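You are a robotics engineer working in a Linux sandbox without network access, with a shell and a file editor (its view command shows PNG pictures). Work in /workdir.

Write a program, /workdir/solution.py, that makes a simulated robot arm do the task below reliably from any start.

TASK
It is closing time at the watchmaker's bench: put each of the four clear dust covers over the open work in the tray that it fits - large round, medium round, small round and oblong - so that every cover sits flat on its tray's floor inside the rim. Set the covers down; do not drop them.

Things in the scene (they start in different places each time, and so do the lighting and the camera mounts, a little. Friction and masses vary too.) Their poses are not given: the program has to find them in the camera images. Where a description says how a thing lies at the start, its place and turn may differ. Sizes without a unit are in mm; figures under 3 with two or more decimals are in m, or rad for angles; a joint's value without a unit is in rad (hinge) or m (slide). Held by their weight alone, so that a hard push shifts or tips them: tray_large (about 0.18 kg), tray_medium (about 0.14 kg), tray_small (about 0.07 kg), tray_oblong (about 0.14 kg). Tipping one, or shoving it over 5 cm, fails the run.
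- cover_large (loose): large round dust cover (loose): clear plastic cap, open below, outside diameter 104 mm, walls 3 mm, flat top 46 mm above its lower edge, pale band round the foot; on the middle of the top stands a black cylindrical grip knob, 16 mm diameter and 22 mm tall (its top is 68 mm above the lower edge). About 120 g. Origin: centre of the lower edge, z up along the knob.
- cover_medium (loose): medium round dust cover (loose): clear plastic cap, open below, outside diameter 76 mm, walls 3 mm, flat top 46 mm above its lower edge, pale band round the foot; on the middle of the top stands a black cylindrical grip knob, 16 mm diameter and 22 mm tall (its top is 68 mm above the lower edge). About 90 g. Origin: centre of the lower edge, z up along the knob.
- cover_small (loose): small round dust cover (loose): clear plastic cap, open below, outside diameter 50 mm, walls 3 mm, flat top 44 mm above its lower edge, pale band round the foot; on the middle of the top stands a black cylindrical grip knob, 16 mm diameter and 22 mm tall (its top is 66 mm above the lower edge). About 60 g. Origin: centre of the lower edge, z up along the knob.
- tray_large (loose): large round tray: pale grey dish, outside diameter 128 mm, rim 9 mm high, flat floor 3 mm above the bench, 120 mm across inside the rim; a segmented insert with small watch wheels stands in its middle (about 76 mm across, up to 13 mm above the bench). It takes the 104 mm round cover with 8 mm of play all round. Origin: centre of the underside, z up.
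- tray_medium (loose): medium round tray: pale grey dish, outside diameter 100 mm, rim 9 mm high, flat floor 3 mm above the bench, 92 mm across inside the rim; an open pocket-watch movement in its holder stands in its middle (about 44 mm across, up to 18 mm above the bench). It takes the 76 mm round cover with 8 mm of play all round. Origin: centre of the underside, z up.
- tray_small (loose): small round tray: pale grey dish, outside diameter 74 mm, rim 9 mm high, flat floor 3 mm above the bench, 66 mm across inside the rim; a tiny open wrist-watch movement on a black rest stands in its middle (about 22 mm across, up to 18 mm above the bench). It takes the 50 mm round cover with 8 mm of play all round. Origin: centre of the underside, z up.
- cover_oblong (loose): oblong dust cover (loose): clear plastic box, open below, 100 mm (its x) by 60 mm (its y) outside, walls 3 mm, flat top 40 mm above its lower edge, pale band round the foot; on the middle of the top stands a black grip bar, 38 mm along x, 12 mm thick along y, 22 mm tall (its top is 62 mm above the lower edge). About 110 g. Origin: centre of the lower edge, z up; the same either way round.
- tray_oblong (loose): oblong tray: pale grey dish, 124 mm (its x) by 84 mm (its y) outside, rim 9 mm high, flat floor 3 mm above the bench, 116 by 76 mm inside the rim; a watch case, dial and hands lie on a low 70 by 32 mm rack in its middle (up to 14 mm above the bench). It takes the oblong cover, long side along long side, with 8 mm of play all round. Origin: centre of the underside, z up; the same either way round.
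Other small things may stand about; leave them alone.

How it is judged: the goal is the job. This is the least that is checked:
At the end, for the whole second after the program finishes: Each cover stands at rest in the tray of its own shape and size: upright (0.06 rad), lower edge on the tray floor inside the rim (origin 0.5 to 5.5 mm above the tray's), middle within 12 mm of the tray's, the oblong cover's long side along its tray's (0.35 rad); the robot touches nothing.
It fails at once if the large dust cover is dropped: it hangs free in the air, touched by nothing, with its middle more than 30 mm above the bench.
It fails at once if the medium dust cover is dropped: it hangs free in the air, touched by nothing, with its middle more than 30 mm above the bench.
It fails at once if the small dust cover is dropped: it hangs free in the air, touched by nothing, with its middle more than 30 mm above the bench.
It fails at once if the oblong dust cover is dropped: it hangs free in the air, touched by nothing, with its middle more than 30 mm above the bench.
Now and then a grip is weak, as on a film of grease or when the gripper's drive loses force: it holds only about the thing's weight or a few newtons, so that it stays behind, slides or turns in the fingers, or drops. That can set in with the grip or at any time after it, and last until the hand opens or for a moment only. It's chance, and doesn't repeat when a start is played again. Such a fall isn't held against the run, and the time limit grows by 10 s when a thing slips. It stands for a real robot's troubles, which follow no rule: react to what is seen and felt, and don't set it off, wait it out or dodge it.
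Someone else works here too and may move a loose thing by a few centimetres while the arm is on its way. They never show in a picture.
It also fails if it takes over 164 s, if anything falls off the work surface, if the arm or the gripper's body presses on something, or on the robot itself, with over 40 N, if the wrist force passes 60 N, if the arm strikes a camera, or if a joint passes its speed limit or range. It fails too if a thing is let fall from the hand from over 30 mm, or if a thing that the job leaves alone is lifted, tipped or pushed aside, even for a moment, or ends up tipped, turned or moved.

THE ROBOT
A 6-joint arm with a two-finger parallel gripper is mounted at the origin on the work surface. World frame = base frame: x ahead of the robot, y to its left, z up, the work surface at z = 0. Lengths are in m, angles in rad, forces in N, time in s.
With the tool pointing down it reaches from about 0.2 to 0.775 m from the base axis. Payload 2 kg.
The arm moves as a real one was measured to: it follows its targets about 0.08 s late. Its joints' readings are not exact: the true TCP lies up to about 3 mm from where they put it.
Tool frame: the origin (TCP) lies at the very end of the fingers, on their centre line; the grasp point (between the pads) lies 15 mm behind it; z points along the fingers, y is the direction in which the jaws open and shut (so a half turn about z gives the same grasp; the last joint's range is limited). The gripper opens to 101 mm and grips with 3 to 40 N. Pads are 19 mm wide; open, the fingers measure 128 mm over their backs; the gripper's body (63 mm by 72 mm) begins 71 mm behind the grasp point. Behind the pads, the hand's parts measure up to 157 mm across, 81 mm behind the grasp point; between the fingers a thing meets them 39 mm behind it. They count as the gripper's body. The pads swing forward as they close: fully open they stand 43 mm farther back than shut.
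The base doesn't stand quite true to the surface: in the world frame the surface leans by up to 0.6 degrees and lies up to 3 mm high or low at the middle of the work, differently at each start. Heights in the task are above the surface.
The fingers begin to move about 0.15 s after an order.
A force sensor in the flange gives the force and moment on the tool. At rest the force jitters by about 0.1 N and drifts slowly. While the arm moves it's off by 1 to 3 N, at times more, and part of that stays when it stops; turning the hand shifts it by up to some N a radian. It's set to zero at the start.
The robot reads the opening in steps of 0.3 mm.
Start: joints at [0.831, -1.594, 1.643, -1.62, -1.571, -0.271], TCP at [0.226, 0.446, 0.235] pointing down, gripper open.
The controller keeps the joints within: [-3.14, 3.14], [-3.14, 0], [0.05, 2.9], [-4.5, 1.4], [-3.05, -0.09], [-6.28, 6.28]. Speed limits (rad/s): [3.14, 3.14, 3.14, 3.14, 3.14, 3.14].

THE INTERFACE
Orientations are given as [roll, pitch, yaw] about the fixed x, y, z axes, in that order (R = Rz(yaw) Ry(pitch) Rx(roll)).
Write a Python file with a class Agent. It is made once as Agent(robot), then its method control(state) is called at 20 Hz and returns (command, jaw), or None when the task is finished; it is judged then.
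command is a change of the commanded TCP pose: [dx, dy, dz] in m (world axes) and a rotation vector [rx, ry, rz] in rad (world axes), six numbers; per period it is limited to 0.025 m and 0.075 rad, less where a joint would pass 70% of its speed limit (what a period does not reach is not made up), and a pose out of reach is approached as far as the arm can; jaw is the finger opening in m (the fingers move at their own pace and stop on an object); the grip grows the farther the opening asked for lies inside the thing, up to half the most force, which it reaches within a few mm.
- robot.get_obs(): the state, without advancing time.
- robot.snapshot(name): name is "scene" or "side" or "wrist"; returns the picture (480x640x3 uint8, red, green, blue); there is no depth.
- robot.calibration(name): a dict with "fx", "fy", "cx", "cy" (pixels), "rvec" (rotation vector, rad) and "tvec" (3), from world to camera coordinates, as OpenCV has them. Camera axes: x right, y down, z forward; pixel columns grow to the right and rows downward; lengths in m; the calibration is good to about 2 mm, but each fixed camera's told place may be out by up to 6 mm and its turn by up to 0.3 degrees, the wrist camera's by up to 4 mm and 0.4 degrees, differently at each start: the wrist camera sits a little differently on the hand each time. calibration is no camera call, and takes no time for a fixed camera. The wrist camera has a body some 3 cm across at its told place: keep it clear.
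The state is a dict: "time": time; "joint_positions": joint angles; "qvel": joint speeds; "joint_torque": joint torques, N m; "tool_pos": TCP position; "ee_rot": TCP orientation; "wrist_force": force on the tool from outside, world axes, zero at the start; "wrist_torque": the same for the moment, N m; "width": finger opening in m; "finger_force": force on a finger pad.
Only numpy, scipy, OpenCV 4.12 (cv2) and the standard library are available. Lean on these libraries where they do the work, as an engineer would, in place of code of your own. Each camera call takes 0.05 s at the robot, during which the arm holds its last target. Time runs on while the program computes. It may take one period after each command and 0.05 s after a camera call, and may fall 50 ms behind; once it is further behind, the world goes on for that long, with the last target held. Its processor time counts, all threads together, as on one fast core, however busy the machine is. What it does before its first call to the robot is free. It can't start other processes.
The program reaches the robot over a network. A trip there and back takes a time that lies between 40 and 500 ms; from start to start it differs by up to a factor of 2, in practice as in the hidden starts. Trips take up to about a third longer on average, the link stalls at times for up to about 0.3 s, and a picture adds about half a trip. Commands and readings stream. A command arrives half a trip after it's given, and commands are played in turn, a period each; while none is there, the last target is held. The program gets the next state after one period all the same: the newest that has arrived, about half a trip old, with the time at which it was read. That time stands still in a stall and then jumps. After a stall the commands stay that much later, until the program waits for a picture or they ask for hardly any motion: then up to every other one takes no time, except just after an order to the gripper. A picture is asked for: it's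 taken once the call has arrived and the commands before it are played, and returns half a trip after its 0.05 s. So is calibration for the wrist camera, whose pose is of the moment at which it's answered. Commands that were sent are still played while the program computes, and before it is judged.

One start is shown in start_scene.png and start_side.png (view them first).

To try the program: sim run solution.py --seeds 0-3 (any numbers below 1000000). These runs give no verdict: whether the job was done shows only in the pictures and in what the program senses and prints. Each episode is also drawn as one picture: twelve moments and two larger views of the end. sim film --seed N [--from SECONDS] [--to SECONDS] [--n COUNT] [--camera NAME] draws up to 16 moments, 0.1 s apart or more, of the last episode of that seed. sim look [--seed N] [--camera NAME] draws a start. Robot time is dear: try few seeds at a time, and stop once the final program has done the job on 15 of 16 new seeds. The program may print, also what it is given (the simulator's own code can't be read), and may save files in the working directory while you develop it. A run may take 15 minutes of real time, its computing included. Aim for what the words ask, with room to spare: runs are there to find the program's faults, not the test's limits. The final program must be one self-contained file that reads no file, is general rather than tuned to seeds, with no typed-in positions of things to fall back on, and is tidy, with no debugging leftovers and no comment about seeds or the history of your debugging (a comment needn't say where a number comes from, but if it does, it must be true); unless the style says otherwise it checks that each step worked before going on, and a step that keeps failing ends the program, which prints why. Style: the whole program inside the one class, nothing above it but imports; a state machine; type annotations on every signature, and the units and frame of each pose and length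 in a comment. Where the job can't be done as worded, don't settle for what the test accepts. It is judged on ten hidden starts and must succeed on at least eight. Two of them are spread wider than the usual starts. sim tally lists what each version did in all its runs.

View /workdir/start_scene.png

View /workdir/start_side.png

```bash
cd /workdir; ls -la; sim --help; sim run --help; sim look --help; sim film --help; nproc; python3 -V
```

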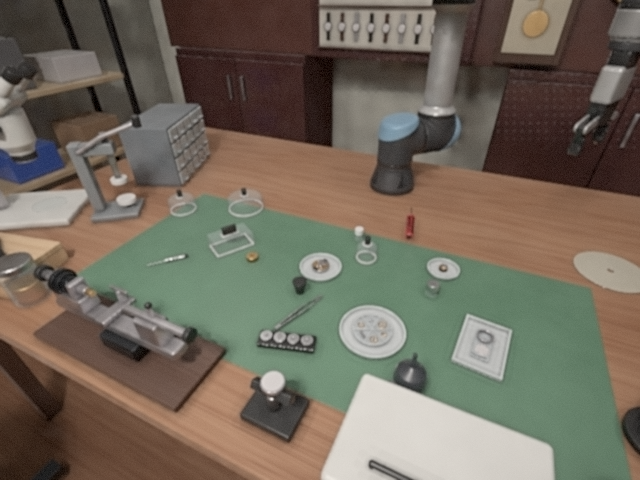

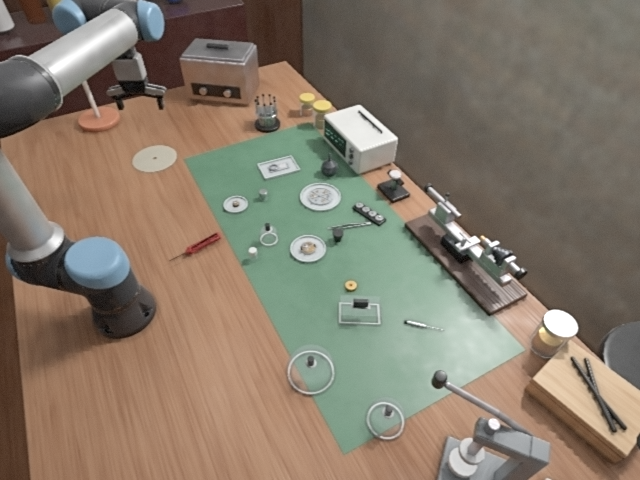

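```text
total 840
drwxr-xr-x  3 agent agent   4096 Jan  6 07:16 .
drwxr-xr-x 23 root  root    4096 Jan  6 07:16 ..
drwxr-xr-x  2 agent agent   4096 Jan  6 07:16 pics
-rw-r--r--  1 agent agent 428688 Jan  1  1970 start_scene.png
-rw-r--r--  1 agent agent 414057 Jan  1  1970 start_side.png
usage: sim [-h] {run,look,film,tally} ...

positional arguments:
  {run,look,film,tally}

options:
  -h, --help            show this help message and exit
usage: sim run [-h] [--seeds SEEDS] [--film] program

positional arguments:
  program

options:
  -h, --help     show this help message and exit
  --seeds SEEDS
  --film
usage: sim look [-h] [--seed SEED] [--camera CAMERA]

options:
  -h, --help       show this help message and exit
  --seed SEED
  --camera CAMERA
usage: sim film [-h] [--seed SEED] [--from START] [--to STOP] [--n N]
                [--camera CAMERA]

options:
  -h, --help       show this help message and exit
  --seed SEED
  --from START
  --to STOP
  --n N
  --camera CAMERA
4
Python 3.13.15
```

```bash
cd /workdir; for s in 1 2 3 4 5 6; do sim look --seed $s --camera scene; sim look --seed $s --camera side; done; sim look --seed 1 --camera wrist; ls pics
```

```text
picture: /workdir/pics/look_1.png
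picture: /workdir/pics/look_2.png
picture: /workdir/pics/look_3.png
picture: /workdir/pics/look_4.png
picture: /workdir/pics/look_5.png
picture: /workdir/pics/look_6.png
picture: /workdir/pics/look_7.png
picture: /workdir/pics/look_8.png
picture: /workdir/pics/look_9.png
picture: /workdir/pics/look_10.png
picture: /workdir/pics/look_11.png
picture: /workdir/pics/look_12.png
picture: /workdir/pics/look_13.png
look_1.png
look_10.png
look_11.png
look_12.png
look_13.png
look_2.png
look_3.png
look_4.png
look_5.png
look_6.png
look_7.png
look_8.png
look_9.png
```

```bash
cd /workdir; python3 -c "
import cv2,numpy as np
I=[cv2.imread(f'pics/look_{i}.png') for i in range(1,14)]
print([i.shape for i in I])
cv2.imwrite('a.png',np.vstack([np.hstack(I[0:6:2]),np.hstack(I[6:12:2])]))
cv2.imwrite('b.png',np.vstack([np.hstack(I[1:6:2]),np.hstack(I[7:12:2])]))
"
```

View /workdir/a.png

View /workdir/b.png

View /workdir/pics/look_13.png

```text
[(480, 640, 3), (480, 640, 3), (480, 640, 3), (480, 640, 3), (480, 640, 3), (480, 640, 3), (480, 640, 3), (480, 640, 3), (480, 640, 3), (480, 640, 3), (480, 640, 3), (480, 640, 3), (480, 640, 3)]
```

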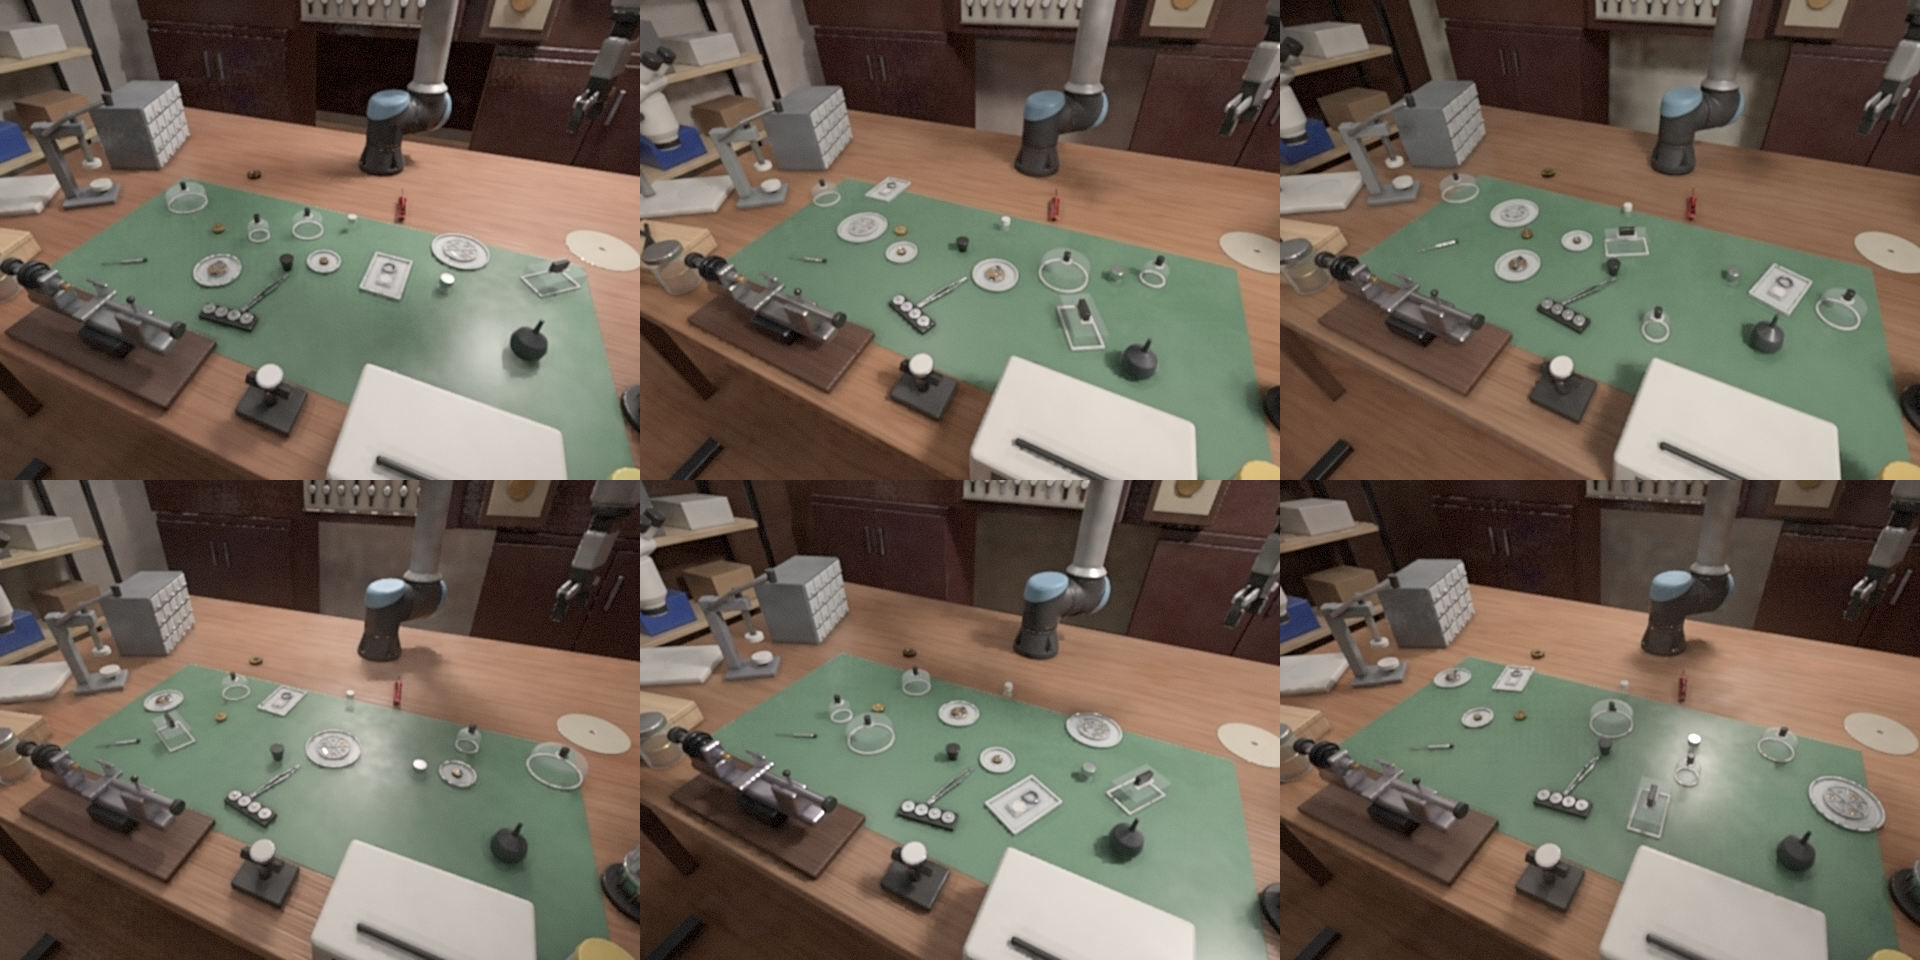

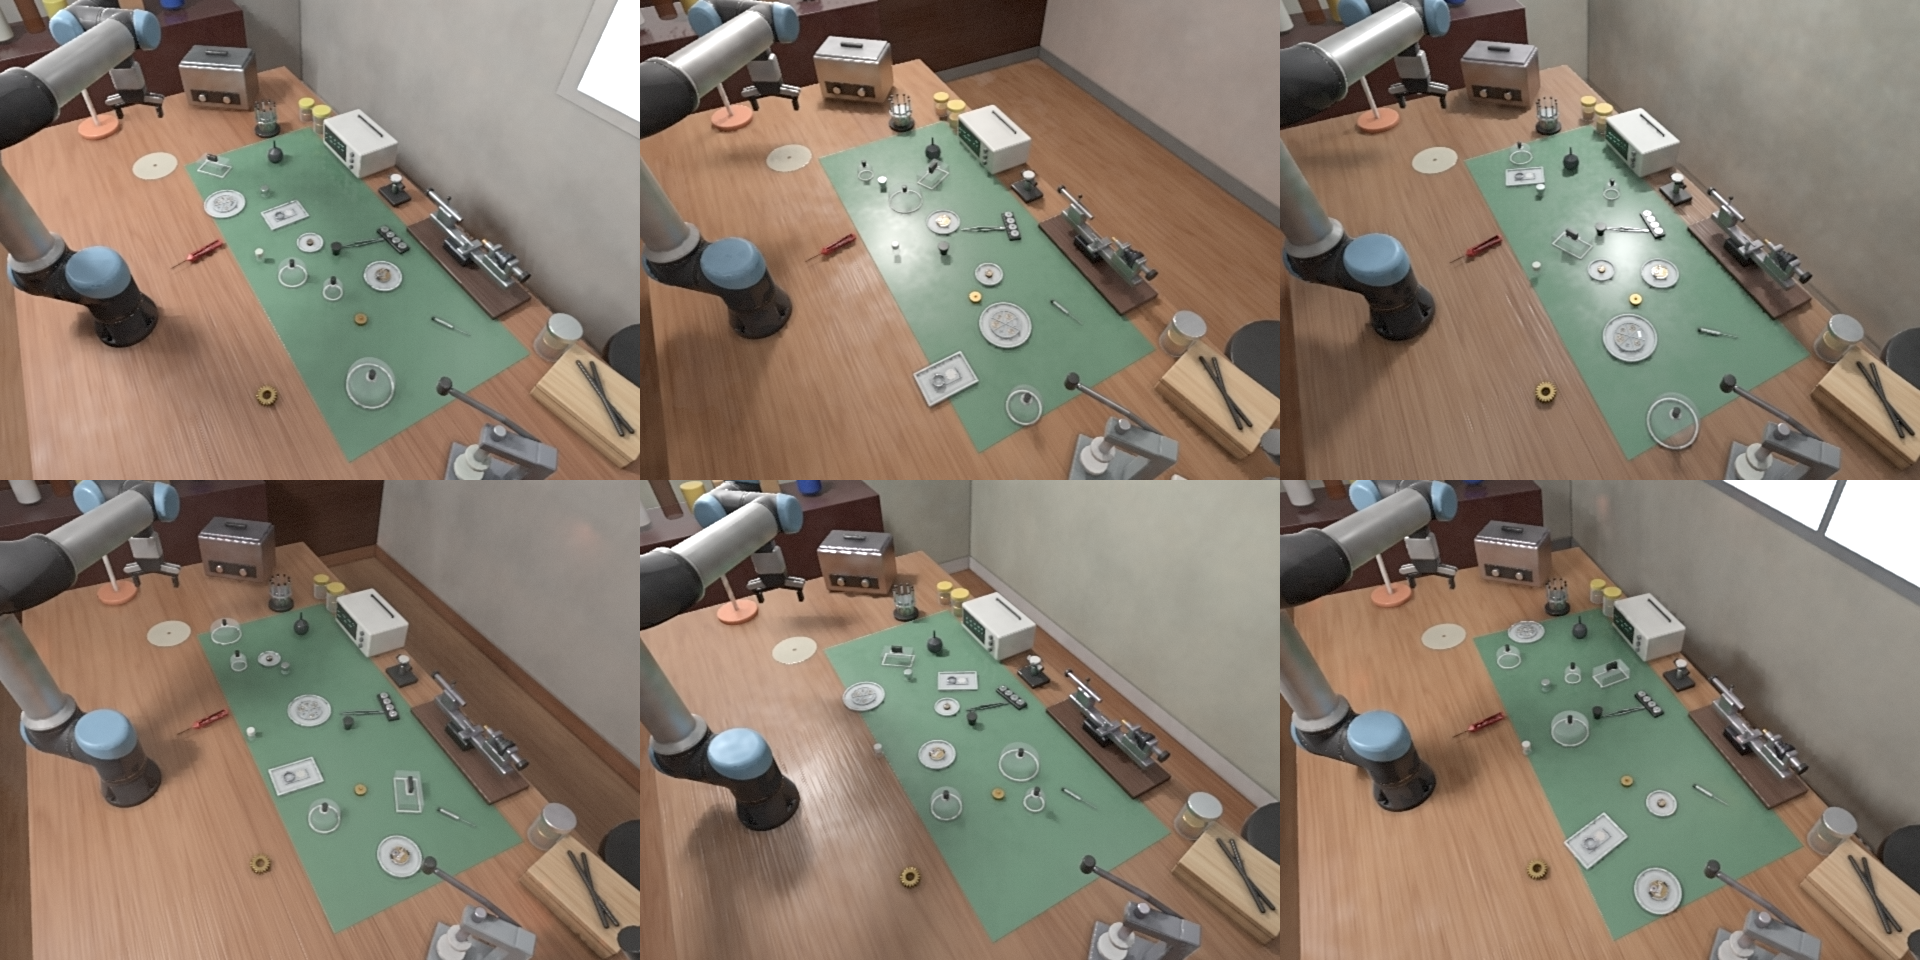

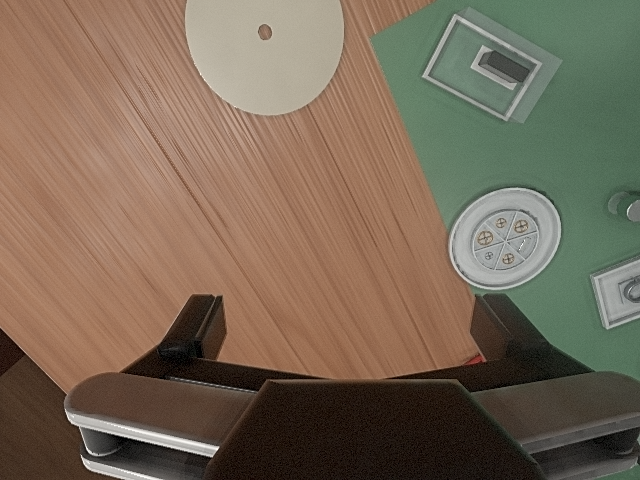

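```bash
cd /workdir; mkdir -p dev data; cat > dev/probe0.py <<'E'
import numpy as np, cv2, pickle, time
from scipy.spatial.transform import Rotation as R
class Agent:
    def __init__(s,robot):
        s.r=robot
        o=robot.get_obs(); print(o)
        for n in ['scene','side','wrist']:
            c=robot.calibration(n); print(n,c)
            Rm=cv2.Rodrigues(np.array(c['rvec'],float))[0]; p=-Rm.T@np.array(c['tvec']).ravel()
            print(' pos',p,'\n',Rm.T)
            if n=='wrist':
                Rt=R.from_euler('xyz',o['ee_rot']).as_matrix()
                print('in tool',Rt.T@(p-o['tool_pos']),'\n',Rt.T@Rm.T)
            im=robot.snapshot(n); print(robot.get_obs()['time'])
        s.k=0
    def control(s,st):
        s.k+=1
        print(s.k,round(st['time'],3),np.round(st['tool_pos'],4),round(st['width'],4),np.round(st['finger_force'],2),np.round(st['wrist_force'],2))
        if s.k>50: return None
        return ([0,0,0.01 if s.k<6 else 0,0,0,0],0.0)
E
sim run dev/probe0.py --seeds 1
```

```text
seed 1: ran (4.75 s)
  peaks (forces smoothed over 0.04 s; joint_speed as a share of its limit): {'wrist_N': 2.12, 'joint_speed': 0.17}
  printed:
    {'time': 0.0, 'joint_positions': array([ 0.8307  , -1.5939  ,  1.6434  , -1.6203  , -1.5708  , -0.271296]), 'qvel': array([ 6.63182982e-05,  2.92599649e-04, -8.67718566e-04, -4.26420917e-04,
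            1.71827480e-03,  1.78854761e-03]), 'joint_torque': array([ -0.18332126, -21.34343852, -22.49544187,  -2.44509775,
             0.03126747,   0.04008342]), 'tool_pos': array([0.22589552, 0.44605443, 0.23499387]), 'ee_rot': array([ 3.14158813e+00, -2.55450898e-06,  1.10199600e+00]), 'wrist_force': array([0., 0., 0.]), 'wrist_torque': array([0.0131508 , 0.00876669, 0.00495536]), 'finger_force': 0.0, 'width': 0.10082}
    scene {'fx': 352.94446294637476, 'fy': 352.94446294637476, 'cx': 322.3116891429957, 'cy': 246.07239996707986, 'rvec': array([ 1.36262514,  2.04122236, -0.98065794]), 'tvec': array([ 0.19430756, -0.26863386,  1.17772963])}
     pos [1.08507349 0.22875543 0.51696531] 
     [[-0.37895351  0.57044311 -0.72868985]
     [ 0.92536097  0.24214455 -0.29167292]
     [ 0.01006546 -0.78483162 -0.61962732]]
    0.175
    side {'fx': 441.41963067072413, 'fy': 441.41963067072413, 'cx': 308.94970573357716, 'cy': 241.65317981672433, 'rvec': array([ 2.33713623, -0.59982859,  0.19675453]), 'tvec': array([-0.45961779,  0.19948088,  1.11637996])}
     pos [ 0.14180976 -0.76061649  0.94799678] 
     [[ 0.8809152  -0.36528737  0.30092119]
     [-0.47255425 -0.64382629  0.60181409]
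     [-0.02609411 -0.67234876 -0.73977446]]
    0.375
    wrist {'fx': 369.7982670662515, 'fy': 369.7982670662515, 'cx': 323.4539798199363, 'cy': 237.66276961633477, 'rvec': array([-2.68977932,  0.64115441,  0.1248375 ]), 'tvec': array([0.0121688 , 0.38742374, 0.59761738])}
     pos [0.25226151 0.52595968 0.40880595] 
     [[ 8.92464755e-01 -4.18193014e-01 -1.69178205e-01]
     [-4.51117119e-01 -8.27398443e-01 -3.34522288e-01]
     [-8.28996854e-05  3.74868536e-01 -9.27077976e-01]]
    in tool [ 0.08319738 -0.01258032 -0.17381192] 
     [[ 7.83658177e-04 -9.27076713e-01 -3.74870851e-01]
     [ 9.99999689e-01  7.59284529e-04  2.12721069e-04]
     [ 8.74248877e-05 -3.74870901e-01  9.27077019e-01]]
    0.7917
    1 0.792 [0.2259 0.4461 0.235 ] 0.1008 0.0 [-0.04  0.19  0.01]
    2 0.817 [0.2259 0.4461 0.235 ] 0.1008 0.0 [-0.09  0.18 -0.07]
    3 0.892 [0.2259 0.4461 0.235 ] 0.1008 0.0 [ 0.13 -0.08 -0.19]
    4 0.942 [0.2259 0.4461 0.235 ] 0.1008 0.0 [0.04 0.22 0.06]
    5 0.983 [0.2257 0.4458 0.2361] 0.1008 0.0 [ 0.2   0.   -2.94]
    6 1.042 [0.2256 0.4457 0.2437] 0.1008 0.0 [-0.15 -0.3  -0.57]
    7 1.092 [0.2259 0.446  0.2525] 0.1 0.0 [-0.66  0.5  -0.4 ]
    8 1.142 [0.2259 0.446  0.2618] 0.0971 0.0 [-0.98  0.3  -1.58]
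    9 1.183 [0.2259 0.4461 0.27  ] 0.094 0.0 [-0.84  0.28 -0.83]
    10 1.233 [0.2261 0.4462 0.2793] 0.0892 0.0 [-0.28  0.63  2.2 ]
    11 1.283 [0.2262 0.4464 0.2841] 0.0838 0.0 [0.3  0.54 1.58]
    12 1.317 [0.2262 0.4463 0.2849] 0.0798 0.0 [0.03 0.26 0.92]
    13 1.392 [0.226  0.4461 0.2851] 0.0693 0.0 [ 0.3  -0.08  0.17]
    14 1.442 [0.2259 0.4461 0.285 ] 0.0616 0.0 [0.17 0.21 0.11]
    15 1.467 [0.2259 0.4461 0.285 ] 0.0574 0.0 [0.25 0.37 0.04]
    16 1.525 [0.2259 0.4461 0.285 ] 0.0471 0.0 [0.27 0.1  0.12]
    17 1.592 [0.2259 0.4461 0.285 ] 0.0366 0.0 [0.05 0.26 0.19]
    18 1.642 [0.2259 0.4461 0.285 ] 0.0301 0.0 [ 0.3   0.34 -0.  ]
    19 1.692 [0.2259 0.4461 0.285 ] 0.0239 0.0 [0.07 0.18 0.01]
    20 1.717 [0.2259 0.4461 0.285 ] 0.0207 0.0 [0.23 0.18 0.16]
    21 1.767 [0.2259 0.4461 0.285 ] 0.0142 0.0 [0.35 0.19 0.1 ]
    22 1.8 [0.2259 0.4461 0.285 ] 0.0099 0.0 [0.19 0.02 0.31]
    23 1.892 [0.2259 0.4461 0.285 ] 0.0003 0.0 [0.29 0.16 0.09]
    24 1.942 [0.2259 0.4461 0.285 ] 0.0 0.0 [0.35 0.1  0.2 ]
    25 1.983 [0.2259 0.4461 0.285 ] -0.0 0.0 [0.19 0.15 0.17]
    26 2.042 [0.2259 0.4461 0.285 ] -0.0 0.0 [0.17 0.29 0.16]
    27 2.092 [0.2259 0.4461 0.285 ] -0.0 0.0 [0.14 0.18 0.08]
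    28 2.142 [0.2259 0.4461 0.285 ] -0.0 0.0 [0.17 0.44 0.26]
    29 2.192 [0.2259 0.4461 0.285 ] -0.0 0.0 [0.07 0.17 0.32]
    30 2.242 [0.2259 0.4461 0.285 ] -0.0 0.0 [0.25 0.03 0.31]
    31 2.292 [0.2259 0.4461 0.285 ] -0.0 0.0 [0.4  0.23 0.28]
    32 2.342 [0.2259 0.4461 0.285 ] -0.0 0.0 [-0.09  0.16  0.12]
    33 2.375 [0.2259 0.4461 0.285 ] -0.0 0.0 [0.23 0.22 0.09]
    34 2.442 [0.2259 0.4461 0.285 ] -0.0 0.0 [0.01 0.42 0.12]
    35 2.492 [0.2259 0.4461 0.285 ] -0.0 0.0 [0.08 0.34 0.17]
    36 2.542 [0.2259 0.4461 0.285 ] -0.0 0.0 [0.14 0.34 0.05]
    37 2.592 [0.2259 0.4461 0.285 ] -0.0 0.0 [0.18 0.29 0.06]
    38 2.633 [0.2259 0.4461 0.285 ] -0.0 0.0 [0.09 0.05 0.15]
    39 2.692 [0.2259 0.4461 0.285 ] -0.0 0.0 [0.12 0.28 0.02]
    40 2.733 [0.2259 0.4461 0.285 ] -0.0 0.0 [-0.04  0.25  0.02]
    41 2.783 [0.2259 0.4461 0.285 ] -0.0 0.0 [0.24 0.33 0.29]
    42 2.833 [0.2259 0.4461 0.285 ] -0.0 0.0 [ 0.18  0.36 -0.01]
    43 2.883 [0.2259 0.4461 0.285 ] -0.0 0.0 [-0.11  0.28  0.22]
    44 2.942 [0.2259 0.4461 0.285 ] -0.0 0.0 [-0.11  0.18  0.21]
    45 2.992 [0.2259 0.4461 0.285 ] -0.0 0.0 [0.08 0.12 0.14]
    46 3.033 [0.2259 0.4461 0.285 ] -0.0 0.0 [0.31 0.51 0.22]
    47 3.092 [0.2259 0.4461 0.285 ] -0.0 0.0 [0.12 0.4  0.22]
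    48 3.142 [0.2259 0.4461 0.285 ] -0.0 0.0 [0.15 0.16 0.07]
    49 3.183 [0.2259 0.4461 0.285 ] -0.0 0.0 [0.16 0.45 0.21]
    50 3.233 [0.2259 0.4461 0.285 ] -0.0 0.0 [0.27 0.22 0.09]
    51 3.292 [0.2259 0.4461 0.285 ] -0.0 0.0 [ 0.4   0.45 -0.01]
seed 1 drawn, picture: /workdir/pics/film_1_1.png
1 run
```

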